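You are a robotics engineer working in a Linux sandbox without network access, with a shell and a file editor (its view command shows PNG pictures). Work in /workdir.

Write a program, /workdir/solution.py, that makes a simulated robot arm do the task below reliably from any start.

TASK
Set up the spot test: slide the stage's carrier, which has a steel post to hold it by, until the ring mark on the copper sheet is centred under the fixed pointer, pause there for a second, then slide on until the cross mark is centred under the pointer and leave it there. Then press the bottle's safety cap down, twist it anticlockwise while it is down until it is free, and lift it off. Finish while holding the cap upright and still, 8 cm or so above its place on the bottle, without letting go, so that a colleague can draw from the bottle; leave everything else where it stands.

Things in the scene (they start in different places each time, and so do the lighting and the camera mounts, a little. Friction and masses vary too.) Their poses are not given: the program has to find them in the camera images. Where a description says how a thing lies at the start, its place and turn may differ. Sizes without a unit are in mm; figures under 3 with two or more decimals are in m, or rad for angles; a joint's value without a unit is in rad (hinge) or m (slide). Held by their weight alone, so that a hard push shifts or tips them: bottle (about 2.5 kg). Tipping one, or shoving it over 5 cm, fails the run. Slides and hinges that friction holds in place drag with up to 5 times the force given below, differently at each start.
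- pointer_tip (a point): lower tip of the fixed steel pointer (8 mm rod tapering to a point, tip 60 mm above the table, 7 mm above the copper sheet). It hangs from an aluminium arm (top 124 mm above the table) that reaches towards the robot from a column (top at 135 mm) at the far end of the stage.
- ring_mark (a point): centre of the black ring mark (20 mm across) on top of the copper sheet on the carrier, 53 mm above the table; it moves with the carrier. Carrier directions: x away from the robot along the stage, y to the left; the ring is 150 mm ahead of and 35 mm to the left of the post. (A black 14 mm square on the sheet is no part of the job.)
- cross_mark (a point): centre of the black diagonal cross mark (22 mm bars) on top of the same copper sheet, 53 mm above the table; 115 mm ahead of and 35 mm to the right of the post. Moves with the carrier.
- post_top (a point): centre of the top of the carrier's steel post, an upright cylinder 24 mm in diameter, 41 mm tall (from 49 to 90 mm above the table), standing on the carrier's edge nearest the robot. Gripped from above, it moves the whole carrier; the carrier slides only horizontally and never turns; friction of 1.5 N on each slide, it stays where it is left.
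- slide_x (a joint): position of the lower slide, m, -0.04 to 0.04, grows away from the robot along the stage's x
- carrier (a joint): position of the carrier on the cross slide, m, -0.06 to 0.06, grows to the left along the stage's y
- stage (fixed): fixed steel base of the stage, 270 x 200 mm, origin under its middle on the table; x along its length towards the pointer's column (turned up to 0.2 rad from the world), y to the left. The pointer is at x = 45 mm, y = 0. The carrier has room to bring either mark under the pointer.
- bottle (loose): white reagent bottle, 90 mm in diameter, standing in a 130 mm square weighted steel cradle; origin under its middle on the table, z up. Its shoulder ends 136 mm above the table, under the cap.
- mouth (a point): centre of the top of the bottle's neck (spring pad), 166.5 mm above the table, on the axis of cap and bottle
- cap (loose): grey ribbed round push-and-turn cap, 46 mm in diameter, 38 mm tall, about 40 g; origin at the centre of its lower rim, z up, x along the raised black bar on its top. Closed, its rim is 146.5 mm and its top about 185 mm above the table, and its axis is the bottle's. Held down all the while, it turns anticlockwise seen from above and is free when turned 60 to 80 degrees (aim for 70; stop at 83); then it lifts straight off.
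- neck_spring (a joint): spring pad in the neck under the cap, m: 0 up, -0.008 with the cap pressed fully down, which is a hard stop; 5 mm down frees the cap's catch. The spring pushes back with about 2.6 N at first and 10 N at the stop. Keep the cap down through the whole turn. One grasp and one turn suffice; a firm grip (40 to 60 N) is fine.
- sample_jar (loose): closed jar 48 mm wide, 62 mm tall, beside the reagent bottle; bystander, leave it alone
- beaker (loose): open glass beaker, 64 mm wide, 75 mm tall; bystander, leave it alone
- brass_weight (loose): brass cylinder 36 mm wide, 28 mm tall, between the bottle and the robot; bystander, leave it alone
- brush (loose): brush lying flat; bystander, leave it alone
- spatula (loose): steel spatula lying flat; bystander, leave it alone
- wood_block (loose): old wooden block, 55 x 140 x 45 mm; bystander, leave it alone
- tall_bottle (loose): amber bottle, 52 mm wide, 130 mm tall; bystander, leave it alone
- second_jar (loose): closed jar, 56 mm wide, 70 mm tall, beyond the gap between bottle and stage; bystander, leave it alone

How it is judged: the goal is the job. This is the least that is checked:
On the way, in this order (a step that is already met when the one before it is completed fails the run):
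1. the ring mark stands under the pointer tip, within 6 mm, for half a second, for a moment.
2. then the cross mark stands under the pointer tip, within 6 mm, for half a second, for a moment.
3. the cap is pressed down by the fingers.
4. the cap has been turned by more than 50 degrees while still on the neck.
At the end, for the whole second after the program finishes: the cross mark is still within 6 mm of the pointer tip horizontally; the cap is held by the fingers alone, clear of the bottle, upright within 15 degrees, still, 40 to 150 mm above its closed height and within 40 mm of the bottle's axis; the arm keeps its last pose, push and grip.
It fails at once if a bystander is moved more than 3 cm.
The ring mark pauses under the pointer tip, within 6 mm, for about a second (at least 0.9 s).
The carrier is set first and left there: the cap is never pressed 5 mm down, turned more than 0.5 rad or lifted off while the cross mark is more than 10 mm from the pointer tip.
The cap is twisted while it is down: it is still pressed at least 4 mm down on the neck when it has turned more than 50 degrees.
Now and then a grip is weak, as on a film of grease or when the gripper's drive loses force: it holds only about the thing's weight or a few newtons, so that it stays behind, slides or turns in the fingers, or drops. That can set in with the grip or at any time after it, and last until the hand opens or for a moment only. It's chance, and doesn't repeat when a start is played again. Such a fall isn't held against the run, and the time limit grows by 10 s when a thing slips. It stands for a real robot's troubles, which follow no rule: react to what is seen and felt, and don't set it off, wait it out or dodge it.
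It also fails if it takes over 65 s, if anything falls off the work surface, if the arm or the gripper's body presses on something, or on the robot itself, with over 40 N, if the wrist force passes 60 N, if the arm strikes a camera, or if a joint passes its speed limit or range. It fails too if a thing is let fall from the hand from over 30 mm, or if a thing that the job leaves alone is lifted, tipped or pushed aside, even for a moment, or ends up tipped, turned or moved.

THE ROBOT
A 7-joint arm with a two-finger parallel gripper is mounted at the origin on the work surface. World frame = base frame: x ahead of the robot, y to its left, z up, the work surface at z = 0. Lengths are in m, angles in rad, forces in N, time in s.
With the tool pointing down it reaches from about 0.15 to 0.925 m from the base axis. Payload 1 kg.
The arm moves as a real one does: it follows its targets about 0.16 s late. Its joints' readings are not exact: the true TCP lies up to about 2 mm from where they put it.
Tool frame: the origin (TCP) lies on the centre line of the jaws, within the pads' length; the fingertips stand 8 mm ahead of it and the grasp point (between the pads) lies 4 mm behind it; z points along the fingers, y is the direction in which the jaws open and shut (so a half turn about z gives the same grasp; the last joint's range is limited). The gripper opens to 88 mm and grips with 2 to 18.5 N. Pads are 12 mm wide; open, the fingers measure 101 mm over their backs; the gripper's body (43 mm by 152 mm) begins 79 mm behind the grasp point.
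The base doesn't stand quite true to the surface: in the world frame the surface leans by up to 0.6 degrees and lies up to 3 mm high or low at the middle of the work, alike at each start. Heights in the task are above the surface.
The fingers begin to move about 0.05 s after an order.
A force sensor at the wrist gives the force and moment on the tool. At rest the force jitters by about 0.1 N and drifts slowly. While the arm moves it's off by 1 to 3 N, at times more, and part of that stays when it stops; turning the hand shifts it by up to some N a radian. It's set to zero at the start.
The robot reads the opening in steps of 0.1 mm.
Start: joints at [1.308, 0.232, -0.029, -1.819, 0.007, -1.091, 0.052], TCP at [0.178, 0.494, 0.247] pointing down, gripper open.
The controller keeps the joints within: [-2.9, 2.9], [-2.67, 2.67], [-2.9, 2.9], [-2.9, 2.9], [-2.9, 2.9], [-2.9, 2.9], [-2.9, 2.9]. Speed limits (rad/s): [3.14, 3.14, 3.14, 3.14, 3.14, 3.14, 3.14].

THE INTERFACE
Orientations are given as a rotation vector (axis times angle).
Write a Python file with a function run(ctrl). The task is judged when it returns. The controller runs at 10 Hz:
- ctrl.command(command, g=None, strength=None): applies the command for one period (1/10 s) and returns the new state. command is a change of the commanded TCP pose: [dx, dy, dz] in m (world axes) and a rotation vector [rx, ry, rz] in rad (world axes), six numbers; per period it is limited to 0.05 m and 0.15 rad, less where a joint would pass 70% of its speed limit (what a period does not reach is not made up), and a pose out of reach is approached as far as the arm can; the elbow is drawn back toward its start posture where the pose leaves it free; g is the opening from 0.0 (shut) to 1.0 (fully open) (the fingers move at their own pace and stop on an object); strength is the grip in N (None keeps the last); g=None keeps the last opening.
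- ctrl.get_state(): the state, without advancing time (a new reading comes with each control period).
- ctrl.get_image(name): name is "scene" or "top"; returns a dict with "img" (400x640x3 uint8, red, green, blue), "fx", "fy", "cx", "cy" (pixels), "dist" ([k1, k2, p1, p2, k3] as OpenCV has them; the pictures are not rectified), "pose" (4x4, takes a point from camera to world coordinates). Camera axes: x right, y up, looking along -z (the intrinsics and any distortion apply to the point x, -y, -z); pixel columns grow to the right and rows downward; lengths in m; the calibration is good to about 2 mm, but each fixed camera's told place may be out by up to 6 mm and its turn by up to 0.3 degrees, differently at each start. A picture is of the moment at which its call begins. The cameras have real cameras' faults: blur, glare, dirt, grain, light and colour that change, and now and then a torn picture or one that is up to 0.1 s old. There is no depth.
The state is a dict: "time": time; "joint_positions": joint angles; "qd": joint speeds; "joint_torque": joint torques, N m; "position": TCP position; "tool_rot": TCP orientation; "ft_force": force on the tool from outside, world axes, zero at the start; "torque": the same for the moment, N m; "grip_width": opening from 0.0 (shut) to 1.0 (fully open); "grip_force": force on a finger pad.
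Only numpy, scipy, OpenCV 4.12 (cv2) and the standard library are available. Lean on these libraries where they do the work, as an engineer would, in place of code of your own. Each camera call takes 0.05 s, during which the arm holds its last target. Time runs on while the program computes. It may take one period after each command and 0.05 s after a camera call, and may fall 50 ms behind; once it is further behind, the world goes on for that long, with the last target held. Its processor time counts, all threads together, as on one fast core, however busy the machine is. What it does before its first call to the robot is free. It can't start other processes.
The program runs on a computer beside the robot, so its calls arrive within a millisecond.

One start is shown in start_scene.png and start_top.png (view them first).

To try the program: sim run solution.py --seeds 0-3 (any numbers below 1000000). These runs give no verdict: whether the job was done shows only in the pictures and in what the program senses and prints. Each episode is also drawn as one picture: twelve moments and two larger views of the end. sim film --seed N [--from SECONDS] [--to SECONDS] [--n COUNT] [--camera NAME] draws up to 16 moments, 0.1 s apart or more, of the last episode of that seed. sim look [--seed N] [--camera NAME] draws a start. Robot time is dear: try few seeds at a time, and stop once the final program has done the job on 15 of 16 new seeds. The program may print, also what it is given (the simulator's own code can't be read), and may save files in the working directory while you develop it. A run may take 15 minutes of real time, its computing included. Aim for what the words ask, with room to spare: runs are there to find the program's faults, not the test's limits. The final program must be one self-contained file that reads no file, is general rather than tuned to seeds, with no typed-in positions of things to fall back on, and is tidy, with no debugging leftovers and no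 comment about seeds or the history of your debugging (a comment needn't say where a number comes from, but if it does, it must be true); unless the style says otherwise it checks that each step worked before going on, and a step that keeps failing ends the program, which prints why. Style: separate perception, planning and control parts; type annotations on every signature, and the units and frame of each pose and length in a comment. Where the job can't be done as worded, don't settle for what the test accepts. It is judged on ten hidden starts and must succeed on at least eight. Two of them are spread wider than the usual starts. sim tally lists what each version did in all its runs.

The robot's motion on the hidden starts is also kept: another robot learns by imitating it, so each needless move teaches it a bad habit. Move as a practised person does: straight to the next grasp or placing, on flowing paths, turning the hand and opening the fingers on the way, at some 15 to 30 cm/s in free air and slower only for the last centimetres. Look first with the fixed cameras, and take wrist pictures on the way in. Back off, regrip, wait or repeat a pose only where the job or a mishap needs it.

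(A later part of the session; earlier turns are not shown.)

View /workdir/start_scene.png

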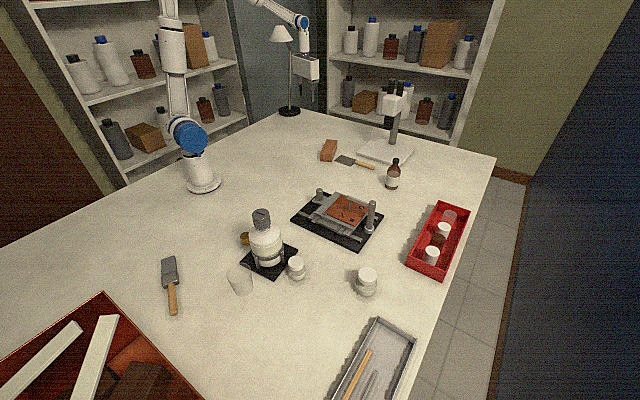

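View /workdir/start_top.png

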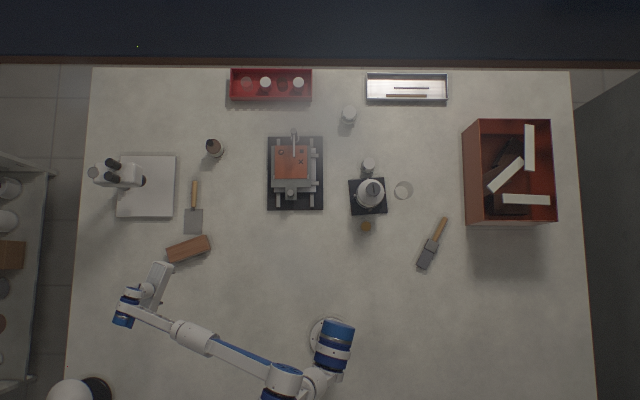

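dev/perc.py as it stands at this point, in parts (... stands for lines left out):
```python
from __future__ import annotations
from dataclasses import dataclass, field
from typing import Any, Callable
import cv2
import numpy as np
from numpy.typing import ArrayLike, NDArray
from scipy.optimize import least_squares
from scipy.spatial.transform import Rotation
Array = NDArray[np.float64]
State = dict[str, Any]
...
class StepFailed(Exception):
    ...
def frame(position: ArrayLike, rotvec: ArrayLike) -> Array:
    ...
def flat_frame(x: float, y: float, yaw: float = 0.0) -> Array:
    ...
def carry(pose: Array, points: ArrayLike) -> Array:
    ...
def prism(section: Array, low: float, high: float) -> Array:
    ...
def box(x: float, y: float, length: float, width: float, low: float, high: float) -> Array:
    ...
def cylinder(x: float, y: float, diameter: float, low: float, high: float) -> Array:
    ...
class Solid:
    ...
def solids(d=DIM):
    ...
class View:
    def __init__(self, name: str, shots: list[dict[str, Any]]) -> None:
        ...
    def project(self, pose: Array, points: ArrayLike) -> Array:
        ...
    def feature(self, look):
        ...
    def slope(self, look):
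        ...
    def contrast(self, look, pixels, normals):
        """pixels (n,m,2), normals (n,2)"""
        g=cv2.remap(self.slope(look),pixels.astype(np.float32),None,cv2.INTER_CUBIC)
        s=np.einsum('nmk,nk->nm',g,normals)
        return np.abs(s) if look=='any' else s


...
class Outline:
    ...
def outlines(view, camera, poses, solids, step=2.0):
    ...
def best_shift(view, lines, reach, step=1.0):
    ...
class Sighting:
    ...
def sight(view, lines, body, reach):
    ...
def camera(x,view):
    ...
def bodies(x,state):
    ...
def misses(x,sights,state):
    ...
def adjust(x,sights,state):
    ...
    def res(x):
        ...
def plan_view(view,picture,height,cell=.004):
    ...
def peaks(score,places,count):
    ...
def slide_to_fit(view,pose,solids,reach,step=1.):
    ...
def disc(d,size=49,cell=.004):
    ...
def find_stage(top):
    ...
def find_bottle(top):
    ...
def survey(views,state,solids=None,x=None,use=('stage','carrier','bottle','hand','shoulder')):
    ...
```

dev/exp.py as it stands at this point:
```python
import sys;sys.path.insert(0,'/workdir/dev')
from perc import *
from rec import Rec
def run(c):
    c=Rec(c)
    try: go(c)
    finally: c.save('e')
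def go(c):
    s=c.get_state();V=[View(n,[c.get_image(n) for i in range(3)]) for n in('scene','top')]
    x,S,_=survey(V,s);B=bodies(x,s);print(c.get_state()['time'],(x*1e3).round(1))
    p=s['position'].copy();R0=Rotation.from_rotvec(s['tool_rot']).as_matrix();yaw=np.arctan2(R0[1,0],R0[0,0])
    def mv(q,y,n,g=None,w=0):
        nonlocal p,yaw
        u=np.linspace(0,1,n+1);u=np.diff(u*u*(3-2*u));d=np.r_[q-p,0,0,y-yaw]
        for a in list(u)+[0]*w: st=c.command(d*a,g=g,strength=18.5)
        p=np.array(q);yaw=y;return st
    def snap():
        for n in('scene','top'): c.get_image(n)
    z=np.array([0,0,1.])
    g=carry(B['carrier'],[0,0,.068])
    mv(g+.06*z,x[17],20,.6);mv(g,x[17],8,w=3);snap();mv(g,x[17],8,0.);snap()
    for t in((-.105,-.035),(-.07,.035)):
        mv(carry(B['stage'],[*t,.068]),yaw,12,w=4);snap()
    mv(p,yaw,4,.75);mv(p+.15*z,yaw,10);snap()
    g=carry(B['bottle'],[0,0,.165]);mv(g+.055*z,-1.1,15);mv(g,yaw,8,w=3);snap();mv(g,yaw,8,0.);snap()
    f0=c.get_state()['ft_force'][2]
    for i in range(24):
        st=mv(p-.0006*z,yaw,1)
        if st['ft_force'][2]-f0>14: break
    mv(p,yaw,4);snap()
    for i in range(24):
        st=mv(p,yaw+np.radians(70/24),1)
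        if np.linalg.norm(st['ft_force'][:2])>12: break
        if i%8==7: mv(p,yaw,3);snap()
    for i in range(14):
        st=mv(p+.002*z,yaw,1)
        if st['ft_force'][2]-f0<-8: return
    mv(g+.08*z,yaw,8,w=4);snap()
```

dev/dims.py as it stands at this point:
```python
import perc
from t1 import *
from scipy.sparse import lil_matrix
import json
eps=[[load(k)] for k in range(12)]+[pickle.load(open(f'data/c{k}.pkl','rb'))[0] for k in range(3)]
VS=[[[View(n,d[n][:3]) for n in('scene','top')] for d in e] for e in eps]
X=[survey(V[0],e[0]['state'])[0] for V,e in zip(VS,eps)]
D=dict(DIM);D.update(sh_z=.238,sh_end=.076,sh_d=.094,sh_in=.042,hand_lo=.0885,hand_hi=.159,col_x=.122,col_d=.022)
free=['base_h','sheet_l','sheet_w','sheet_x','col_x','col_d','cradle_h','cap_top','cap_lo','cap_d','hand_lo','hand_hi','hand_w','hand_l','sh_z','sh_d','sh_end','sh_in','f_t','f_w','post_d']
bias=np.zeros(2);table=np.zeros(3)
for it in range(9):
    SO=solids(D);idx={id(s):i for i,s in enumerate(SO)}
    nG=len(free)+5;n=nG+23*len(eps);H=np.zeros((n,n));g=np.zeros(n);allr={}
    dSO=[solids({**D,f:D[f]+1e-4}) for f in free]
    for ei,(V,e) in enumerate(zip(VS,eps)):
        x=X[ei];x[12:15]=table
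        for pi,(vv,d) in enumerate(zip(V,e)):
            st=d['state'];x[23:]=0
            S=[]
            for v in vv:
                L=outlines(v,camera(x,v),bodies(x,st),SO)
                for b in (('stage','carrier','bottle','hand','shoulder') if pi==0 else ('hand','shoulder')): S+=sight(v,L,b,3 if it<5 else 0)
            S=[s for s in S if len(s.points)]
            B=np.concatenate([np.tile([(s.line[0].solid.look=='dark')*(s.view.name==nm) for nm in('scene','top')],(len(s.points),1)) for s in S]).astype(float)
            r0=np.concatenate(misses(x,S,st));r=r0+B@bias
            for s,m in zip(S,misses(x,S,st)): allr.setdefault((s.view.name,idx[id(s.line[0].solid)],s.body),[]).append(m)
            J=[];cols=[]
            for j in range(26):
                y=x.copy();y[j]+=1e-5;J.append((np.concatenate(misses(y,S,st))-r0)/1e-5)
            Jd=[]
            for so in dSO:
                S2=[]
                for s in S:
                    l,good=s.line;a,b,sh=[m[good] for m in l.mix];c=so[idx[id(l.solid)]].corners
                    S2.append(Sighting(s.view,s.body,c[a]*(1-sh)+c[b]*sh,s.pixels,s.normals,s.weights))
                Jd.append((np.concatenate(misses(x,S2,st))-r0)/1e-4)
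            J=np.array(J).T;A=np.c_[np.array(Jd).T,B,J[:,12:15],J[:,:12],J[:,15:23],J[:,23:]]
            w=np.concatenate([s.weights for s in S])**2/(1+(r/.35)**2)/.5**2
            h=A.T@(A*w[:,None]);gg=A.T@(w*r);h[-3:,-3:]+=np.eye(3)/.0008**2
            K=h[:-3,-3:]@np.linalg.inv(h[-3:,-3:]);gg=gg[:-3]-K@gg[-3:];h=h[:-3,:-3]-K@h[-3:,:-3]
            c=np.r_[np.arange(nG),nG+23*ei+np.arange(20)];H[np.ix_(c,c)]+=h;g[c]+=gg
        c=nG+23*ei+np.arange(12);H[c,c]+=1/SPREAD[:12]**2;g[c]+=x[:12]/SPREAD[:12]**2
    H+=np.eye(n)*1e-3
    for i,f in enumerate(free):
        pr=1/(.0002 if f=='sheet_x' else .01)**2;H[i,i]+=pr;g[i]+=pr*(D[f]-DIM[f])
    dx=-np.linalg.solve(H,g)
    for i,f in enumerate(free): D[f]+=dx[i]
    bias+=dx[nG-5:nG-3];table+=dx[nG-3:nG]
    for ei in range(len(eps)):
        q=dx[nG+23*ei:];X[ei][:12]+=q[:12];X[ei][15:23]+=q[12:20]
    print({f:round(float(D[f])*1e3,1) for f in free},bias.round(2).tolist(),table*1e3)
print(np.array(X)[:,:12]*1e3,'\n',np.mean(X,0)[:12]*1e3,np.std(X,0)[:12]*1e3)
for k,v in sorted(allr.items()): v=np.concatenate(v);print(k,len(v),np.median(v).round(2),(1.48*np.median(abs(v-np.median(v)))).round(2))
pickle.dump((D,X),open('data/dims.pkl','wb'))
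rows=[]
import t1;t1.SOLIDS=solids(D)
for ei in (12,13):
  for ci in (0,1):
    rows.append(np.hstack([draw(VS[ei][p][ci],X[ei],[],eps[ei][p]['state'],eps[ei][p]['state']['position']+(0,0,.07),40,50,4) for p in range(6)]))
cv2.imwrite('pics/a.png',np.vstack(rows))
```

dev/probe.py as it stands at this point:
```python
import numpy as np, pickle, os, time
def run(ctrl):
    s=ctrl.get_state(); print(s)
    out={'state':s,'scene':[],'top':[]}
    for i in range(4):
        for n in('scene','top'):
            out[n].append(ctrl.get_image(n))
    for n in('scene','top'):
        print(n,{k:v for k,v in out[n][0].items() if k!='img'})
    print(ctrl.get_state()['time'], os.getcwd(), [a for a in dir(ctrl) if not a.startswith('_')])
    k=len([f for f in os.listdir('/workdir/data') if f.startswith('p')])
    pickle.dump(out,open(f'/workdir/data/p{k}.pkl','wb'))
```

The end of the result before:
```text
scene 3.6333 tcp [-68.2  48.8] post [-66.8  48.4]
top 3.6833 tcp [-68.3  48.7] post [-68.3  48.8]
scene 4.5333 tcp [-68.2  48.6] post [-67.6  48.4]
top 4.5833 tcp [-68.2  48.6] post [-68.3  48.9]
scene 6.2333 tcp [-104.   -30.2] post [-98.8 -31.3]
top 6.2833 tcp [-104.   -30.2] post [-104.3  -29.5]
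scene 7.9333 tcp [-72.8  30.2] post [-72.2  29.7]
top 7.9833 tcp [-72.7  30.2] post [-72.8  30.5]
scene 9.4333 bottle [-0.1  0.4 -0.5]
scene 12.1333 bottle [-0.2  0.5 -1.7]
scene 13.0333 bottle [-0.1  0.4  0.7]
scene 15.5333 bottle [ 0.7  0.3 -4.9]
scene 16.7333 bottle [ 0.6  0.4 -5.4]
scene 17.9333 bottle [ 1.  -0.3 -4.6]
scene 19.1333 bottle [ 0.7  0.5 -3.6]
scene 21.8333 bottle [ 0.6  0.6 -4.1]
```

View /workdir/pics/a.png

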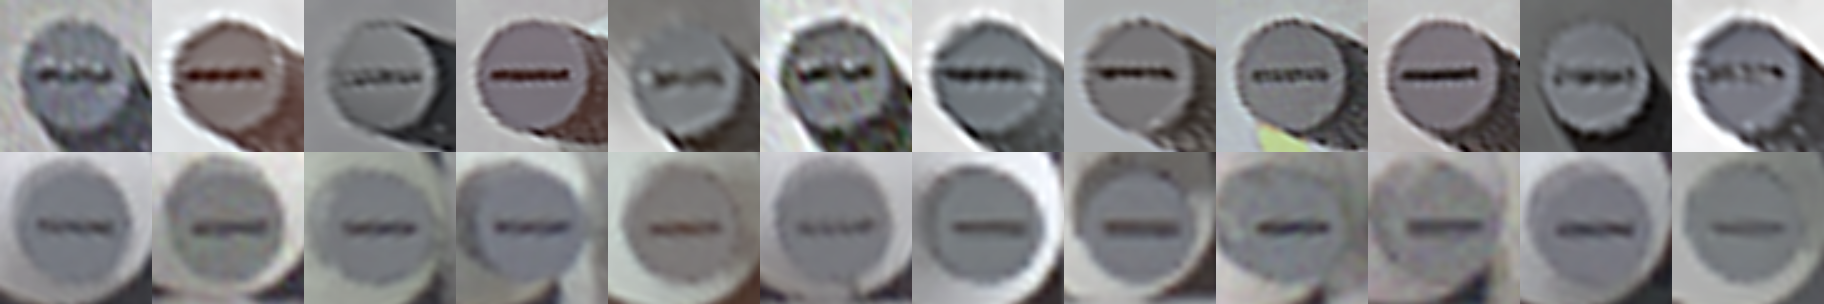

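```bash
cd /workdir; cat > solution.py <<'E'
"""Spot test: set the stage's carrier, then press, twist and lift the bottle's safety cap.

Lengths are in m, angles in rad, forces in N and times in s; image positions are in pixels.
The world frame is the robot's base frame. A pose is a 4x4 matrix that takes a point from
a body's own frame to the world frame. A yaw is the direction of a body's x axis, seen from above.
"""

from __future__ import annotations

from dataclasses import dataclass
from typing import Any, Callable

import cv2
import numpy as np
from numpy.typing import ArrayLike, NDArray
from scipy.interpolate import BPoly
from scipy.optimize import least_squares

Array = NDArray[np.floating]
State = dict[str, Any]
Poses = dict[str, Array]

cv2.setNumThreads(1)


class StepFailed(Exception):
    """A step cannot be done and the program has to end; the message says why."""


class Mishap(Exception):
    """An attempt went wrong but can be made again; the message says what happened."""


# ----------------------------------------------------------------------------------------------
# Geometry
# ----------------------------------------------------------------------------------------------

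UP = np.array([0.0, 0.0, 1.0])  # world frame

POINTER = np.array([0.045, 0.0])  # m, stage frame
MARKS = {"ring": np.array([0.150, 0.035]), "cross": np.array([0.115, -0.035])}  # m, carrier frame
SHEET_AHEAD = 0.115  # m, middle of the copper sheet along the carrier frame's x
SHEET_TOP = 0.053  # m above the table
POST_WIDTH = 0.024  # m
CAP_WIDTH = 0.046  # m
CAP_HEIGHT = 0.038  # m
CAP_RIM = 0.1465  # m above the table, cap closed
FULL_OPENING = 0.088  # m between the pads


def frame(position: ArrayLike, rotvec: ArrayLike = (0.0, 0.0, 0.0)) -> Array:
    """Pose from a position (m) and a rotation vector (rad), both in the parent frame."""
    pose = np.eye(4)
    pose[:3, :3] = cv2.Rodrigues(np.array(rotvec, float))[0]
    pose[:3, 3] = position
    return pose


def flat_frame(x: float, y: float, yaw: float = 0.0) -> Array:
    """Pose at (x, y) (m) in the parent frame's z = 0 plane, turned by yaw (rad)."""
    return frame((x, y, 0.0), (0.0, 0.0, yaw))


def carry(pose: Array, points: ArrayLike) -> Array:
    """Points (m) of a body's frame in its parent frame."""
    return np.asarray(points) @ pose[:3, :3].T + pose[:3, 3]


def yaw_of(pose: Array) -> float:
    """Yaw (rad) of a pose in its parent frame."""
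    return float(np.arctan2(pose[1, 0], pose[0, 0]))


def prism(section: Array, low: float, high: float) -> Array:
    """Corners of an xy section drawn out between two heights (m)."""
    return np.vstack([np.c_[section, np.full(len(section), z)] for z in (low, high)])


def box(x: float, y: float, length: float, width: float, low: float, high: float) -> Array:
    """Corners of a box centred on (x, y), with its length along x (m)."""
    signs = np.array([(1, 1), (-1, 1), (-1, -1), (1, -1)])
    return prism(signs * (length / 2, width / 2) + (x, y), low, high)


def cylinder(x: float, y: float, diameter: float, low: float, high: float) -> Array:
    """Rim points of an upright cylinder centred on (x, y) (m)."""
    angles = np.linspace(0, 2 * np.pi, 32, endpoint=False)
    return prism(np.c_[np.cos(angles), np.sin(angles)] * diameter / 2 + (x, y), low, high)


@dataclass(eq=False)
class Solid:
    """A convex part of a body, as the cameras see it."""

    body: str
    look: str | None  # how it stands out (see LOOKS); None if it only hides what is behind it
    corners: Array  # m, the body's frame


# Weights of red, green and blue that give a picture in which a solid is brighter than its
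# surroundings. A "grey" solid may be brighter or darker.
LOOKS = {
    "dark": (-1 / 3, -1 / 3, -1 / 3),
    "grey": (1 / 3, 1 / 3, 1 / 3),
    "copper": (1.0, 0.0, -1.0),
    "blue": (-1.0, 0.0, 1.0),
}

# Body frames: "hand" is the tool frame, "shoulder" the base frame turned with the first joint,
# "carrier" lies on the table under the post, "stage", "bottle" and "cap" are as in the task.
# Sizes that the task does not give were measured in camera pictures.
# Each list runs from front to back, as seen from above.
SHOULDER = [
    Solid("shoulder", "blue", cylinder(0, 0.228, 0.0955, -0.076, -0.041)[:, [0, 2, 1]]),
]
CAP = Solid("cap", "dark", cylinder(0, 0, CAP_WIDTH, 0, CAP_HEIGHT))
BOTTLE = [
    Solid("bottle", None, np.vstack([
        cylinder(0, 0, 0.108, 0.010, 0.060),
        cylinder(0, 0, 0.092, 0.060, 0.118),
        cylinder(0, 0, 0.040, 0.118, 0.136),
    ])),
    Solid("bottle", "dark", box(0, 0, 0.130, 0.130, 0, 0.010)),
]
SHEET = Solid("carrier", "copper", box(SHEET_AHEAD, 0, 0.120, 0.115, SHEET_TOP, SHEET_TOP))
BASE_PLATE = Solid("stage", "dark", box(0, 0, 0.270, 0.200, 0, 0.012))
STAGE = [
    Solid("stage", None, box(0.080, 0, 0.080, 0.009, 0.115, 0.124)),  # pointer's arm
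    Solid("stage", "grey", cylinder(0.122, 0, 0.022, 0.030, 0.135)),  # column
    Solid("stage", None, cylinder(0.122, 0, 0.034, 0.012, 0.030)),  # column's foot
    Solid("stage", None, cylinder(*POINTER, 0.008, 0.060, 0.120)),
    Solid("carrier", "grey", cylinder(0, 0, POST_WIDTH, 0.049, 0.090)),
    SHEET,
    Solid("carrier", None, box(0.100, 0, 0.150, 0.140, 0.040, 0.049)),  # plate under the sheet
    Solid("carrier", None, box(0, 0, 0.046, 0.040, 0.040, 0.049)),  # tab under the post
    BASE_PLATE,
]


def hand_solids(opening: float) -> list[Solid]:
    """Wrist, gripper body and fingers, with the pads a given distance (m) apart."""
    housing = np.vstack([
        cylinder(0.015 * i, 0.0685 * j, 0.012, -0.1595, -0.0888)[::4]
        for i in (1, -1) for j in (1, -1)
    ])
    roots = [box(0, side * (opening / 2 + 0.005), 0.018, 0.016, -0.083, -0.044) for side in (1, -1)]
    tips = [box(0, side * (opening / 2 + 0.0033), 0.011, 0.0065, -0.044, 0.008) for side in (1, -1)]
    return [
        Solid("hand", None, cylinder(0, 0, 0.060, -0.300, -0.165)),
        Solid("hand", "grey", housing),
        Solid("hand", None, box(0, 0, 0.043, 0.152, -0.090, -0.083)),
        *(Solid("hand", None, corners) for corners in roots),
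        *(Solid("hand", "grey", corners) for corners in tips),
    ]


# ----------------------------------------------------------------------------------------------
# Perception
# ----------------------------------------------------------------------------------------------

WORK_MIDDLE = np.array([0.5, 0.0, 0.0])  # m, world frame: middle of the arm's reach ahead


class View:
    """A white-balanced picture from a fixed camera; the median if there are several shots."""

    def __init__(self, ctrl: Any, name: str, count: int = 1) -> None:
        shots = [ctrl.get_image(name) for _ in range(count)]
        shot = shots[0]
        self.name = name
        self.told_pose = shot["pose"] @ np.diag([1.0, -1.0, -1.0, 1.0])  # OpenCV's camera axes
        self.focal = np.array([shot["fx"], shot["fy"]])
        self.centre = np.array([shot["cx"], shot["cy"]])
        self.radial = np.r_[1.0, np.asarray(shot["dist"])[[0, 1, 4]]]
        u, v = self.project(self.told_pose, [WORK_MIDDLE])[0].astype(int)
        pictures = []
        for each in shots:
            table = each["img"][max(v - 60, 0):v + 60:3, max(u - 90, 0):u + 90:3]
            white = np.percentile(table, 60, axis=(0, 1)) + 1
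            pictures.append(each["img"] / white.astype(np.float32))
        self.image = np.sort(pictures, axis=0)[count // 2] if count > 1 else pictures[0]
        self._slopes: dict[str, Array] = {}

    def project(self, camera: Array, points: ArrayLike) -> Array:
        """Pixels at which world points (m) appear if the camera has the given pose."""
        local = (np.asarray(points) - camera[:3, 3]) @ camera[:3, :3]
        rays = local[:, :2] / local[:, 2:]
        bend = np.polynomial.polynomial.polyval((rays**2).sum(axis=1), self.radial)
        return rays * bend[:, None] * self.focal + self.centre

    def channel(self, look: str) -> Array:
        """One-channel picture in which solids of the given look are bright."""
        return cv2.transform(self.image, np.array([LOOKS[look]], np.float32))

    def resample(self, camera: Array, look: str, grid: Array) -> Array:
        """That picture at a grid of world points (m, shape rows x columns x 3)."""
        pixels = self.project(camera, grid.reshape(-1, 3)).reshape(*grid.shape[:2], 2)
        return cv2.remap(self.channel(look), pixels.astype(np.float32), None, cv2.INTER_LINEAR,
                         borderMode=cv2.BORDER_REPLICATE)

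    def contrast(self, look: str, pixels: Array, normals: Array) -> Array:
        """Edge strength at pixels (n x m x 2) across outward normals (n x 2)."""
        if look not in self._slopes:
            smooth = cv2.GaussianBlur(self.channel(look), (0, 0), 0.7)
            self._slopes[look] = cv2.merge([cv2.Scharr(smooth, -1, 1, 0, scale=-1 / 32),
                                            cv2.Scharr(smooth, -1, 0, 1, scale=-1 / 32)])
        slopes = cv2.remap(self._slopes[look], pixels.astype(np.float32), None, cv2.INTER_CUBIC)
        strength = np.einsum("nmk,nk->nm", slopes, normals)
        return np.abs(strength) if look == "grey" else strength


@dataclass
class Outline:
    """Points on a solid's visible outline, and where they are predicted or found in a view."""

    view: View
    solid: Solid
    points: Array  # m, the body's frame
    pixels: Array
    normals: Array  # outward unit vectors in the picture
    weights: Array

    def misses(self, camera: Array, pose: Array) -> Array:
        """Weighted, outlier-softened distances from the pixels to the solid at a given pose."""
        offsets = self.view.project(camera, carry(pose, self.points)) - self.pixels
        return 0.5 * self.weights * np.arcsinh((offsets * self.normals).sum(axis=1) / 0.3)


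def predict_outlines(view: View, camera: Array, poses: Poses, solids: list[Solid]) -> list[Outline]:
    """Outlines of solids, listed front to back, sampled every second pixel where not hidden."""
    rows, columns = view.image.shape[:2]
    hidden = np.ones((rows, columns), np.uint8)
    hidden[4:-4, 4:-4] = 0
    outlines = []
    for solid in solids:
        corners = view.project(camera, carry(poses[solid.body], solid.corners))
        hull = cv2.convexHull(corners.astype(np.float32), returnPoints=False)[:, 0]
        # From straight above, grey things do not stand out from what is under them.
        if solid.look and (solid.look, view.name) != ("grey", "top"):
            loop = np.r_[hull, hull[0]]
            sides = np.diff(corners[loop], axis=0)
            lengths = np.linalg.norm(sides, axis=1) + 1e-9
            along = np.r_[0, np.cumsum(lengths)]
            at = np.arange(1.0, along[-1], 2.0)
            points = np.column_stack([np.interp(at, along, c) for c in solid.corners[loop].T])
            pixels = view.project(camera, carry(poses[solid.body], points))
            normals = (sides[:, ::-1] * (1, -1) / lengths[:, None])[np.searchsorted(along, at) - 1]
            u, v = np.clip(np.round(pixels).astype(int), 0, (columns - 1, rows - 1)).T
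            seen = hidden[v, u] == 0
            if seen.sum() >= 4:
                outlines.append(Outline(view, solid, points[seen], pixels[seen], normals[seen],
                                        np.ones(seen.sum())))
        polygon = np.round(corners[hull] * 16).astype(np.int32)
        cv2.fillConvexPoly(hidden, polygon, 1, shift=4)
        cv2.polylines(hidden, [polygon], True, 1, 2, shift=4)
    return outlines


def best_shift(outlines: list[Outline], reach: float, step: float = 1.0) -> tuple[Array, float]:
    """The shift (pixels) that lays outlines best on the picture's edges, and its score (to 1)."""
    if not outlines:
        return np.zeros(2), 0.0
    ticks = np.arange(-reach, reach + step / 2, step)
    shifts = np.dstack(np.meshgrid(ticks, ticks)).reshape(-1, 2)
    strengths = [o.view.contrast(o.solid.look, o.pixels[:, None] + shifts, o.normals)
                 for o in outlines]
    scores = np.tanh(np.vstack(strengths) / 0.08).mean(axis=0)
    return shifts[scores.argmax()], float(scores.max())


def snap_to_edges(outline: Outline, shift: Array) -> Outline:
    """The shifted outline moved, point by point, onto the nearest strong edge in the picture."""
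    spacing = 0.5  # pixels
    offsets = np.arange(-4, 5) * spacing
    start, normals = outline.pixels + shift, outline.normals
    profiles = outline.view.contrast(
        outline.solid.look, start[:, None] + offsets[:, None] * normals[:, None], normals)
    peak = np.clip((profiles * np.exp(-offsets**2 / 8)).argmax(axis=1), 1, len(offsets) - 2)
    before, top, after = np.take_along_axis(profiles, peak[:, None] + (-1, 0, 1), axis=1).T
    bend = before - 2 * top + after
    fraction = (before - after) / (2 * np.minimum(bend, -1e-6))
    good = (top > 0.02) & (bend < 0) & (np.abs(fraction) < 1)
    pixels = start + (offsets[peak] + spacing * fraction)[:, None] * normals
    return Outline(outline.view, outline.solid, outline.points[good], pixels[good], normals[good],
                   np.tanh(top[good] / 0.1))


def likely_places(top: View, look: str, height: float, discs: dict[float, float],
                  count: int) -> Array:
    """World xy (m) where weighted discs {diameter (m): weight} at a height (m) match best."""
    cell = 0.004  # m
    xs, ys = np.meshgrid(np.arange(0.15, 0.95, cell), np.arange(-0.65, 0.65, cell))
    plan = top.resample(top.told_pose, look, np.dstack([xs, ys, np.full_like(xs, height)]))
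    plan = np.clip(plan - np.median(plan), 0.0, 0.5)
    radii = np.hypot(*(np.indices((49, 49)) - 24)) * cell
    kernel = sum(weight * (radii < size / 2) / np.sum(radii < size / 2)
                 for size, weight in discs.items())
    scores = cv2.filter2D(plan, -1, kernel)
    is_peak = scores == cv2.dilate(scores, np.ones((21, 21)))
    return np.dstack([xs, ys])[is_peak][np.argsort(-scores[is_peak])[:count]]


def nudge(top: View, pose: Array, solids: list[Solid], reach: float,
          step: float) -> tuple[float, Array]:
    """Score and pose of a body after sliding it over the table, by up to reach pixels, to fit."""
    poses = {"cap": pose @ frame(CAP_RIM * UP), solids[-1].body: pose}
    shift, score = best_shift(predict_outlines(top, top.told_pose, poses, solids), reach, step)
    probe = 0.01  # m
    pixels = top.project(top.told_pose, pose[:3, 3] + probe * np.eye(3, k=-1))
    return score, flat_frame(*probe * np.linalg.solve((pixels[1:] - pixels[0]).T, shift)) @ pose


def find_stage(top: View) -> Array:
    """Rough stage x, y (m) and yaw (rad), world frame, and the post's x, y (m), stage frame."""
    to_post = flat_frame(-SHEET_AHEAD, 0)
    to_base = flat_frame(-0.030, 0)  # from the sheet, with the slides in mid-travel
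    guesses = []
    for place in likely_places(top, "copper", SHEET_TOP, {0.115: 1.0, 0.19: -1.0}, 3):
        sheet_score, carrier = max(
            (nudge(top, flat_frame(*place, yaw) @ to_post, [SHEET], 3, 1.0)
             for yaw in np.arange(-0.78, 0.79, 0.06)), key=lambda fit: fit[0])
        # The sheet is nearly square, so the base plate has to settle which way it lies.
        for turn in (0.0, -np.sign(yaw_of(carrier)) * np.pi / 2):
            sheet = carrier @ flat_frame(SHEET_AHEAD, 0, turn)
            base_score, stage = nudge(top, sheet @ to_base, [BASE_PLATE], 21, 1.5)
            post = (np.linalg.inv(stage) @ sheet @ to_post)[:2, 3]
            guesses.append((sheet_score + base_score, np.r_[stage[:2, 3], yaw_of(stage), post]))
    return max(guesses, key=lambda guess: guess[0])[1]


def find_bottle(top: View) -> Array:
    """Rough bottle x, y (m) and yaw (rad), world frame."""
    places = likely_places(top, "dark", 0.010, {0.09: -1.0, 0.14: 2.0, 0.19: -1.0}, 6)
    fits = (nudge(top, flat_frame(*place, yaw), [CAP, *BOTTLE], 6, 1.5)
            for place in places for yaw in np.arange(-0.78, 0.78, 0.13))
    bottle = max(fits, key=lambda fit: fit[0])[1]
    return np.r_[bottle[:2, 3], yaw_of(bottle)]


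class Scene:
    """Where things are, from fitting their outlines to the pictures of both cameras.

    The robot's own hand and shoulder are part of the fit, which corrects the cameras' told poses.
    """

    SLOTS = {
        "scene": slice(0, 6),  # camera's shift (m) and turn (rad) from its told pose, world axes
        "top": slice(6, 12),  # the same for the top camera
        "table": slice(12, 15),  # height (m) at WORK_MIDDLE and lean (rad) about world x and y
        "hand": slice(15, 18),  # m, world axes: true TCP less the TCP read from the joints
        "stage": slice(18, 21),  # x, y (m) and yaw (rad) on the table
        "carrier": slice(21, 23),  # post's x, y (m), stage frame
        "bottle": slice(23, 26),  # x, y (m) and yaw (rad) on the table
    }
    # Expected size of each value, in its own unit.
    SPREAD = np.r_[([0.003] * 3 + [0.003] * 3) * 2, 0.002, 0.005, 0.005, [0.001] * 3, [np.inf] * 8]
    LEAST_SCORE = 0.35  # an outline that fits worse than this counts as not seen

    def __init__(self, ctrl: Any) -> None:
        self.ctrl = ctrl
        self.values = np.zeros(len(self.SPREAD))
        self.eye = np.zeros(3)  # m, world frame: the scene camera
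        self.bar_closed = 0.0  # rad, bottle frame: yaw of the closed cap's bar

    def camera(self, view: View, values: Array | None = None) -> Array:
        """Corrected pose of a view's camera."""
        error = (self.values if values is None else values)[self.SLOTS[view.name]]
        pose = frame(view.told_pose[:3, 3] + error[:3], error[3:])
        pose[:3, :3] = pose[:3, :3] @ view.told_pose[:3, :3]
        return pose

    def poses(self, values: Array | None = None) -> Poses:
        """World poses of all bodies; the cap is taken to be on the bottle."""
        part = {name: (self.values if values is None else values)[slot]
                for name, slot in self.SLOTS.items()}
        state = self.ctrl.get_state()
        height, *lean = part["table"]
        table = frame(WORK_MIDDLE + height * UP, (*lean, 0.0)) @ frame(-WORK_MIDDLE)
        stage, bottle = (table @ flat_frame(*part[name]) for name in ("stage", "bottle"))
        return {
            "table": table,
            "stage": stage,
            "carrier": stage @ flat_frame(*part["carrier"]),
            "bottle": bottle,
            "cap": bottle @ frame(CAP_RIM * UP),
            "hand": frame(state["position"] + part["hand"], state["tool_rot"]),
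            "shoulder": flat_frame(0, 0, state["joint_positions"][0]),
        }

    def outlines(self, view: View, poses: Poses | None = None) -> list[Outline]:
        """Predicted outlines of everything in a view."""
        hand = hand_solids(self.ctrl.get_state()["grip_width"] * FULL_OPENING)
        solids = [*hand, *SHOULDER, CAP, *BOTTLE, *STAGE]
        return predict_outlines(view, self.camera(view), poses or self.poses(), solids)

    def fit(self, found: list[Outline], free: slice) -> None:
        """Adjust some of the values so that the outlines lie on the edges found for them."""
        values = self.values.copy()
        views = {outline.view for outline in found}

        def residuals(trial: Array) -> Array:
            values[free] = trial
            poses = self.poses(values)
            cameras = {view: self.camera(view, values) for view in views}
            misses = [o.misses(cameras[o.view], poses[o.solid.body]) for o in found]
            return np.concatenate([*misses, values / self.SPREAD])

        self.values[free] = least_squares(residuals, self.values[free], method="lm", x_scale=1e-3,
                                          xtol=1e-4, ftol=1e-3).x

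    def survey(self) -> None:
        """Find stage, carrier and bottle, with the arm at rest and out of the way."""
        side, top = View(self.ctrl, "scene", 3), View(self.ctrl, "top", 3)
        self.values = np.r_[np.zeros(18), find_stage(top), find_bottle(top)]
        for reach in (9, 2, 0):  # pixels
            found = []
            for view in (side, top):
                predicted = self.outlines(view)
                for bodies in (("stage", "carrier"), ("bottle", "cap"), ("hand",), ("shoulder",)):
                    group = [o for o in predicted if o.solid.body in bodies]
                    shift, _ = best_shift(group, reach)
                    found += [snap_to_edges(outline, shift) for outline in group]
            self.fit(found, slice(None))
        predicted = self.outlines(side) + self.outlines(top)
        for body in ("stage", "carrier", "bottle", "shoulder"):
            if best_shift([o for o in predicted if o.solid.body == body], 0)[1] < self.LEAST_SCORE:
                raise Mishap(f"the {body} was not found in the pictures")
        self.eye = self.camera(side)[:3, 3]
        self.bar_closed = self.bar_yaw(top, self.poses()["cap"], 0.0, np.pi / 2)[0]

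    def track_carrier(self) -> None:
        """Find the carrier again; the search starts from the post being between the fingers."""
        slot = self.SLOTS["carrier"]
        poses = self.poses()
        self.values[slot] = (np.linalg.inv(poses["stage"]) @ poses["hand"])[:2, 3]
        top = View(self.ctrl, "top")
        for reach in (12, 0):  # pixels
            sheet = [o for o in self.outlines(top) if o.solid is SHEET]
            shift, score = best_shift(sheet, reach)
            if score < self.LEAST_SCORE / 2:
                raise Mishap("the copper sheet was not found in the picture")
            found = [snap_to_edges(outline, shift) for outline in sheet]
            self.fit(found, slot)

    def mark_offset(self, mark: str) -> Array:
        """The move (m, world axes) of the carrier that puts a mark under the pointer."""
        offset = POINTER - MARKS[mark] - self.values[self.SLOTS["carrier"]]
        return self.poses()["stage"][:3, :2] @ offset

    def bar_yaw(self, view: View, cap: Array, about: float, within: float) -> tuple[float, float]:
        """Yaw (rad, in the given cap pose's frame) of the bar on the cap, and its score (to 1)."""
        ticks = np.arange(-20, 21) * 0.001  # m
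        xs, ys = np.meshgrid(ticks, ticks)
        lid = carry(cap, np.dstack([xs, ys, np.full_like(xs, CAP_HEIGHT)]))
        patch = view.resample(self.camera(view), "dark", lid)
        xs, ys = xs[4:-4, 4:-4], ys[4:-4, 4:-4]
        mask = (np.hypot(xs, ys) < 0.016).astype(np.float32)
        yaws = about + np.arange(-within, within, 0.03)
        scores = []
        for yaw in yaws:
            bar = np.exp(-((ys * np.cos(yaw) - xs * np.sin(yaw)) / 0.0025) ** 2).astype(np.float32)
            match = cv2.matchTemplate(patch, bar, cv2.TM_CCOEFF_NORMED, mask=mask)
            scores.append(np.nan_to_num(match, posinf=0.0).max())
        return float(yaws[np.argmax(scores)]), float(max(scores))

    def cap_turn(self, depth: float, expected: float) -> float | None:
        """How far (rad) the cap, pressed by depth (m), is seen to be turned; None if unclear."""
        cap = self.poses()["cap"] @ frame(-depth * UP)
        yaw, score = self.bar_yaw(View(self.ctrl, "scene", 3), cap, self.bar_closed + expected, 0.9)
        return yaw - self.bar_closed if score > 0.45 else None


# ----------------------------------------------------------------------------------------------
# Planning
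# ----------------------------------------------------------------------------------------------

PERIOD = 0.1  # s
AIR_SPEED = 0.28  # m/s
SLIDE_SPEED = 0.12  # m/s
TWIST_SPEED = 1.1  # rad/s

POST_GRASP = np.array([0.0, 0.0, 0.068])  # m, carrier frame: the TCP when holding the post
CAP_GRASP = np.array([0.0, 0.0, 0.018])  # m, cap frame: the TCP when holding the cap
POST_OPENING = 0.056  # m between the pads on the way to the post
CAP_OPENING = 0.070  # m between the pads on the way to the cap
FREE_TURN = np.radians(70)
LIFT = 0.080  # m above the cap's closed height


def paced(points: Array, speed: float, speed_up: float, slow_down: float) -> Array:
    """A dense path resampled once a period, from rest to rest; rates are in the path's unit."""
    along = np.r_[0, np.cumsum(np.linalg.norm(np.diff(points, axis=0), axis=1) + 1e-9)]
    speeds = np.sqrt(2 * np.minimum(speed_up * along, slow_down * (along[-1] - along)))
    speeds = np.minimum(speeds, speed)
    times = np.r_[0, np.cumsum(2 * np.diff(along) / (speeds[:-1] + speeds[1:]))]
    ticks = np.linspace(0, times[-1], int(np.ceil(times[-1] / PERIOD)) + 1)[1:]
    return np.column_stack([np.interp(ticks, times, column) for column in points.T])


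def straight(start: Array, goal: Array, speed: float) -> Array:
    """TCP targets (m, world frame) along a line at up to a given speed (m/s)."""
    return paced(np.linspace(start, goal, 100), speed, 0.4, 0.3)


def swoop(start: Array, goal: Array, rise: float) -> Array:
    """TCP targets (m, world frame) that rise straight by a length (m), arch over and come down."""
    leave, arrive = start + rise * UP, goal + 0.035 * UP
    crest = max(leave[2], arrive[2] + 0.055)  # m, world z
    outward = np.r_[leave[:2], crest] if rise else (2 * leave + np.r_[arrive[:2], crest]) / 3
    controls = np.array([leave, outward, arrive + 0.055 * UP, arrive])
    arch = BPoly(controls[:, None], [0, 1])(np.linspace(0, 1, 200))
    points = np.vstack([np.linspace(start, leave, 20), arch, np.linspace(arrive, goal, 20)])
    return paced(points, AIR_SPEED, 0.6, 0.25)


def eased(start: float, goal: float, count: int, delay: int = 0) -> Array:
    """Yaws (rad) for count periods that turn smoothly after a delay (periods) and finish early."""
    share = np.clip((np.arange(1, count + 1) - delay) / max(0.85 * count - delay, 1), 0, 1)
    return start + (goal - start) * share**2 * (3 - 2 * share)


def twist(start: float, goal: float) -> Array:
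    """Yaws (rad), one a period, for turning the cap."""
    return paced(np.linspace([start], [goal], 100), TWIST_SPEED, 4.0, 4.0)[:, 0]


def cap_grasp_yaw(cap: Array, eye: Array) -> float:
    """Hand yaw (rad) from which the camera at eye sees the cap (m, world) all through the twist."""
    towards_camera = eye - cap
    return float(np.arctan2(towards_camera[1], towards_camera[0]) - 0.6 * FREE_TURN)


# ----------------------------------------------------------------------------------------------
# Control
# ----------------------------------------------------------------------------------------------

GRIP = 18.5  # N
PRESS = 14.0  # N on the cap; more than its spring gives back, so it rests on the stop
MARK_TOLERANCE = 0.0015  # m
PAUSE = 0.9  # s; the arm's lag adds to it
ATTEMPTS = 5


class Arm:
    """The robot, pointing down, with its commanded TCP position (m) and yaw (rad), world frame."""

    def __init__(self, ctrl: Any) -> None:
        self.ctrl = ctrl
        self.state = ctrl.get_state()
        self.target = self.position.copy()
        self.target_yaw = self.yaw
        self.force_zero = np.zeros(3)
        self.torque_zero = np.zeros(3)

    @property
    def position(self) -> Array:
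        return self.state["position"]

    @property
    def yaw(self) -> float:
        return yaw_of(frame(self.position, self.state["tool_rot"]))

    @property
    def opening(self) -> float:
        return self.state["grip_width"] * FULL_OPENING

    @property
    def force(self) -> Array:
        """Force (N, world axes) on the hand since it was last zeroed."""
        return self.state["ft_force"] - self.force_zero

    def zero_force(self) -> None:
        self.force_zero = self.state["ft_force"].copy()
        self.torque_zero = self.state["torque"].copy()

    def step(self, target: Array | None = None, yaw: float | None = None,
             opening: float | None = None) -> None:
        """One period towards a position (m), yaw (rad) and opening (m); None keeps the last."""
        move = np.zeros(3) if target is None else target - self.target
        turn = 0.0 if yaw is None else float(np.clip(yaw - self.target_yaw, -0.14, 0.14))
        self.target = self.target + move
        self.target_yaw += turn
        width = None if opening is None else opening / FULL_OPENING
        self.state = self.ctrl.command(np.r_[move, 0.0, 0.0, turn], g=width, strength=GRIP)

    def settle(self, tolerance: float) -> None:
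        """Let the arm come within a distance (m) of its target."""
        for _ in range(6):
            if np.linalg.norm(self.target - self.position) < tolerance:
                return
            self.step()

    def reach(self, path: Array, yaws: Array, opening: float) -> None:
        """Follow targets (m, world frame) with the hand open; back off if it lands on something."""
        self.zero_force()
        for target, yaw in zip([*path, path[-1]], [*yaws, yaws[-1]]):
            self.step(target, yaw, opening)
            if self.force[2] > 12.0:
                self.step(self.position + 0.015 * UP)
                self.settle(0.002)
                raise Mishap("the fingers landed on something")

    def holds(self, width: float) -> bool:
        """Whether a thing of the given width (m) is firmly between the pads."""
        return abs(self.opening - width) < 0.002 and self.state["grip_force"] > GRIP / 2

    def grip(self, width: float, name: str) -> None:
        """Close on a thing of the given width (m)."""
        self.step(opening=0.0)
        self.zero_force()
        for _ in range(7):
            self.step()
            if self.holds(width):
                return
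        raise Mishap(f"no firm grip on the {name}")

    def release(self, opening: float) -> None:
        """Stop pushing and open the fingers to a width (m)."""
        self.step(self.position, self.yaw, opening)
        for _ in range(6):
            if self.opening > opening - 0.012:
                return
            self.step()


def retry(name: str, attempt: Callable[[], None]) -> None:
    """Make attempts at a step until one has no mishap."""
    for _ in range(ATTEMPTS):
        try:
            return attempt()
        except Mishap as mishap:
            print(f"{name}: {mishap}")
    raise StepFailed(f"{name} failed {ATTEMPTS} times")


class CarrierJob:
    """Slides the carrier by its post."""

    def __init__(self, arm: Arm, scene: Scene) -> None:
        self.arm, self.scene = arm, scene
        self.held = False
        self.at_stage = False

    def take_post(self) -> None:
        """Grip the post with the jaws across the stage, the way in which it has to go furthest."""
        arm, scene = self.arm, self.scene
        if self.at_stage:
            arm.release(POST_OPENING)
            scene.track_carrier()
        carrier = scene.poses()["carrier"]
        goal = carry(carrier, POST_GRASP)
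        path = (straight(arm.target, goal, SLIDE_SPEED) if self.at_stage
                else swoop(arm.target, goal, 0.0))
        self.at_stage = True
        arm.reach(path, eased(arm.target_yaw, yaw_of(carrier), len(path)), POST_OPENING)
        arm.grip(POST_WIDTH, "post")

    def slide(self, move: Array) -> None:
        """Move the held post (m, world axes), leading the springy arm against the drag."""
        arm = self.arm
        start, goal = arm.position, arm.position + move
        path = straight(start, goal, SLIDE_SPEED)
        wanted = np.vstack([start, start, path, np.tile(goal, (12, 1))])
        lead = arm.target - start
        for k in range(2, len(wanted)):
            arm.step(wanted[k] + lead)
            if not arm.holds(POST_WIDTH):
                raise Mishap("the post slipped in the fingers")
            if np.linalg.norm(arm.force) > 35.0:
                raise Mishap("the carrier is blocked")
            if k > len(path) + 1 and np.linalg.norm((goal - arm.position)[:2]) < 0.0007:
                break
            due = (wanted[k - 1] + wanted[k - 2]) / 2  # allows for the arm's lag
            lead += np.r_[0.4 * (due - arm.position)[:2], 0.0001 * arm.force[2]]

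    def unload(self) -> None:
        """Take the spring out of the arm, so that the carrier stays where it is."""
        arm = self.arm
        for share in (0.6, 1.0):
            arm.step(arm.target + share * (arm.position - arm.target))

    def centre(self, mark: str, pause: float) -> None:
        """One attempt to put a mark under the pointer and keep it there for a time (s)."""
        arm, scene = self.arm, self.scene
        was_held, self.held = self.held, False
        if not was_held:
            self.take_post()
            move = carry(scene.poses()["carrier"], POST_GRASP) + scene.mark_offset(mark)
            move = (move - arm.position) * (1, 1, 0)
        else:
            move = scene.mark_offset(mark)
        self.slide(move)
        arrived = arm.state["time"]
        self.unload()
        scene.track_carrier()
        slip = carry(scene.poses()["carrier"], POST_GRASP) - arm.position
        self.held = bool(np.linalg.norm(slip[:2]) < 0.004)
        error = np.linalg.norm(scene.mark_offset(mark))
        if error > MARK_TOLERANCE:
            raise Mishap(f"the mark is {error * 1000:.1f} mm from the pointer")
        while arm.ctrl.get_state()["time"] < arrived + pause - PERIOD / 2:
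            arm.step()


class CapJob:
    """Presses, twists and lifts the cap."""

    def __init__(self, arm: Arm, scene: Scene) -> None:
        self.arm, self.scene = arm, scene
        self.at_bottle = False
        self.turned = 0.0  # rad, the cap from its closed position
        self.seat = np.zeros(3)  # m, world frame: the TCP when it took hold of the cap

    def take_cap(self) -> None:
        """Let go of whatever is held and grip the cap on the bottle."""
        arm, scene = self.arm, self.scene
        goal = carry(scene.poses()["cap"], CAP_GRASP)
        if self.at_bottle:
            arm.release(CAP_OPENING)
            path = straight(arm.target, goal, SLIDE_SPEED)
            arm.reach(path, np.full(len(path), arm.target_yaw), CAP_OPENING)
            seen = scene.cap_turn(0.0, self.turned)
            self.turned = self.turned if seen is None else seen
        else:
            arm.release(POST_WIDTH + 0.014)
            path = swoop(arm.target, goal, 0.030)
            yaws = eased(arm.target_yaw, cap_grasp_yaw(goal, scene.eye), len(path), 4)
            self.at_bottle = True
            arm.reach(path, yaws, CAP_OPENING)
        arm.settle(0.001)
        arm.grip(CAP_WIDTH, "cap")
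        self.seat = arm.position.copy()

    def depth(self) -> float:
        """How far (m) the hand has gone down since it took hold of the cap."""
        return float(self.seat[2] - self.arm.position[2])

    def yield_sideways(self) -> Array:
        """A target change (m, world axes) that lets the hand follow the bottle's axis."""
        side = self.arm.force * (1, 1, 0)
        return 0.00018 * (side - np.clip(side, -1.0, 1.0))

    def bear_down(self, yaw: float | None = None) -> None:
        """One period of keeping the cap on its stop, turning to a yaw (rad) if one is given."""
        arm = self.arm
        sink = 0.0001 * (PRESS - arm.force[2])  # m
        arm.step(arm.target + self.yield_sideways() - sink * UP, yaw)
        if not arm.holds(CAP_WIDTH) or arm.force[2] < 6.5 or self.depth() > 0.0115:
            raise Mishap("the cap slipped in the fingers while pressed")

    def press(self) -> None:
        """Push the cap down onto its stop."""
        arm = self.arm
        for sink in (0.002, 0.003, 0.003, 0.002, 0.001):  # m: the spring's travel and the arm's give
            if arm.force[2] < PRESS:
                arm.step(arm.target + self.yield_sideways() - sink * UP)
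        for _ in range(12):
            self.bear_down()
            if arm.force[2] > 11.0 and self.depth() > 0.006:
                return
        raise Mishap("the cap does not go down")

    def turn(self) -> None:
        """Twist the pressed cap until it is free."""
        arm = self.arm
        for _ in range(3):
            closed_yaw = arm.yaw - self.turned
            yaws = twist(arm.target_yaw, closed_yaw + FREE_TURN)
            for yaw in [*yaws, yaws[-1]]:
                self.bear_down(yaw)
                self.turned = arm.yaw - closed_yaw
                if abs(arm.state["torque"][2] - arm.torque_zero[2]) > 0.5:
                    raise Mishap("the cap does not turn any further")
            seen = self.scene.cap_turn(self.depth(), FREE_TURN)
            if seen is None or abs(seen - FREE_TURN) < np.radians(8):
                return
            self.turned = seen
        raise Mishap("the cap does not turn with the fingers")

    def lift(self) -> None:
        """Raise the cap straight off the neck, slowly where its catch could still hold it."""
        arm = self.arm
        goal = self.seat[2] + LIFT  # m, world z
        speed = 0.0  # m/s
        while goal - arm.target[2] > 1e-4:
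            height, left = arm.target[2] - self.seat[2], goal - arm.target[2]
            limit = 0.035 if height < 0.007 else min(0.16, np.sqrt(0.5 * left))
            speed = min(speed + 0.04, limit)
            give = self.yield_sideways() if height < 0.025 else np.zeros(3)
            arm.step(arm.target + give + min(speed * PERIOD, left) * UP)
            if arm.force[2] < -7.0 and height < 0.025:
                arm.step(self.seat)
                self.turned -= np.radians(12)
                raise Mishap("the cap is still caught on the neck")
            if not arm.holds(CAP_WIDTH):
                raise Mishap("the cap slipped out of the fingers")
        for _ in range(4):
            arm.step()
        if not arm.holds(CAP_WIDTH):
            raise Mishap("the cap slipped out of the fingers")

    def remove(self) -> None:
        """One attempt to take the cap off, going on from however far it has been turned."""
        self.take_cap()
        self.press()
        self.turn()
        self.lift()


def run(ctrl: Any) -> None:
    """Do the spot test's set-up; if a step keeps failing, say why and stop."""
    arm, scene = Arm(ctrl), Scene(ctrl)
    carrier, cap = CarrierJob(arm, scene), CapJob(arm, scene)
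    try:
        retry("looking at the table", scene.survey)
        retry("centring the ring", lambda: carrier.centre("ring", PAUSE))
        retry("centring the cross", lambda: carrier.centre("cross", 0.0))
        retry("taking off the cap", cap.remove)
    except StepFailed as failure:
        print(f"Stopped: {failure}")
    else:
        print("Done: the cross is under the pointer and the cap is held above the bottle.")
E
cat > dev/mk.py <<'E'
# builds a logging copy of the solution
import sys
extra=open(sys.argv[1]).read() if len(sys.argv)>1 else ''
s=open('/workdir/solution.py').read()+'\n'+open('/workdir/dev/rec.py').read()+'''
_run=run
def _wrap(cls,name,show):
    f=getattr(cls,name)
    def g(self,*a,**k):
        try: r=f(self,*a,**k)
        except Mishap as m: print(f"   [{_C.get_state()['time']:.1f}] {name} raised");raise
        t=show(self,a,r)
        if t is not None: print(f"   [{_C.get_state()['time']:.1f}] {name}",t)
        return r
    setattr(cls,name,g)
_r=lambda v,n=1:np.round(np.asarray(v)*1e3,n).tolist()
_wrap(Scene,'survey',lambda s,a,r:_r(s.values[12:],0))
_wrap(Scene,'track_carrier',lambda s,a,r:('off',_r(min((s.mark_offset(m)[:2] for m in MARKS),key=np.linalg.norm)),'post-tcp',_r(carry(s.poses()['carrier'],POST_GRASP)-_C.get_state()['position'])))
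_wrap(Scene,'bar_yaw',lambda s,a,r:(round(np.degrees(r[0]),1),round(r[1],2)))
_wrap(CapJob,'press',lambda s,a,r:(_r(s.depth()),s.arm.force.round(1).tolist()))
_wrap(CapJob,'turn',lambda s,a,r:(_r(s.seat-s.arm.position),s.arm.force.round(1).tolist()))
_wrap(CapJob,'lift',lambda s,a,r:(_r(s.seat-s.arm.position),_r(s.arm.opening)))
Ctl=Rec
'''+extra+'''
def run(c):
    global _C
    _C=Ctl(c)
    try: _run(_C)
    finally: _C.save('r')
'''
open('/workdir/dev/logged.py','w').write(s)
E
cat > dev/off.py <<'E'
# replays recorded start pictures through the survey
import sys,time,pickle,numpy as np;sys.path.insert(0,'/workdir')
import solution as S
class Fake:
    def __init__(s,st,im): s.st=st;s.im={k:list(v) for k,v in im.items()}
    def get_state(s): return s.st
    def get_image(s,n): return s.im[n].pop(0)
if __name__=='__main__':
  np.set_printoptions(precision=1,suppress=True,linewidth=200)
  D,X=pickle.load(open('data/dims.pkl','rb'))
  for k in range(12):
    d=pickle.load(open(f'data/p{k}.pkl','rb'));sc=S.Scene(Fake(d['state'],{n:d[n] for n in('scene','top')}));t=time.process_time();sc.survey()
    print(k,round(time.process_time()-t,2),sc.values[12:15]*1e3,(sc.values[18:]-X[k][15:23])*1e3,round(np.degrees(sc.bar_closed),1))
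E
OMP_NUM_THREADS=1 python3 dev/off.py
```

```text
0 0.53 [-2.4  1.1 -1.5] [ 1.   0.6 -0.5 -0.  -0.3  0.7 -0.   0.7] -2.3
1 0.48 [-3.5  0.4 -3.8] [ 0.3  0.9  0.   0.2 -0.1  0.1  0.3 -1.2] 1.1
2 0.51 [-2.2 -1.1 -2. ] [ 0.4  0.2  0.8 -0.1 -0.2  0.2  0.2 -0.1] 1.1
3 0.5 [-3.3 -2.9 -2.7] [ 0.2  0.7  0.9  0.  -0.3  0.3 -0.1 -0.8] -0.6
4 0.48 [-3.  -3.2 -4.6] [ 0.3  0.6 -1.  -0.3 -0.3 -0.   0.2 -1.2] 1.1
5 0.46 [-3.4 -0.2 -1.5] [ 0.3  0.7  0.8 -0.  -0.4 -0.   0.1 -0. ] 2.8
6 0.47 [-4.  -1.1 -4.1] [ 0.3  1.1  0.9 -0.  -0.1  0.   0.5  0.7] -2.3
7 0.48 [-3.3 -1.3 -3. ] [ 0.4  0.8  0.3 -0.  -0.2  0.1 -0.  -1.6] -2.3
8 0.5 [-2.8 -2.7 -2.4] [ 0.3  0.4  0.2 -0.1 -0.2  0.2 -0.2 -1.2] 1.1
9 0.52 [-3.   0.8 -3.3] [ 0.2  0.8 -0.1 -0.1 -0.3 -0.1  0.3 -0.4] 1.1
10 0.48 [-2.6 -2.1 -4.9] [-0.   0.6 -0.4  0.1 -0.4 -0.2  0.4 -0.4] 1.1
11 0.49 [-3.7 -0.8 -1.1] [-0.   0.6  0.1  0.1 -0.1 -0.2 -0.  -1.3] -0.6
```

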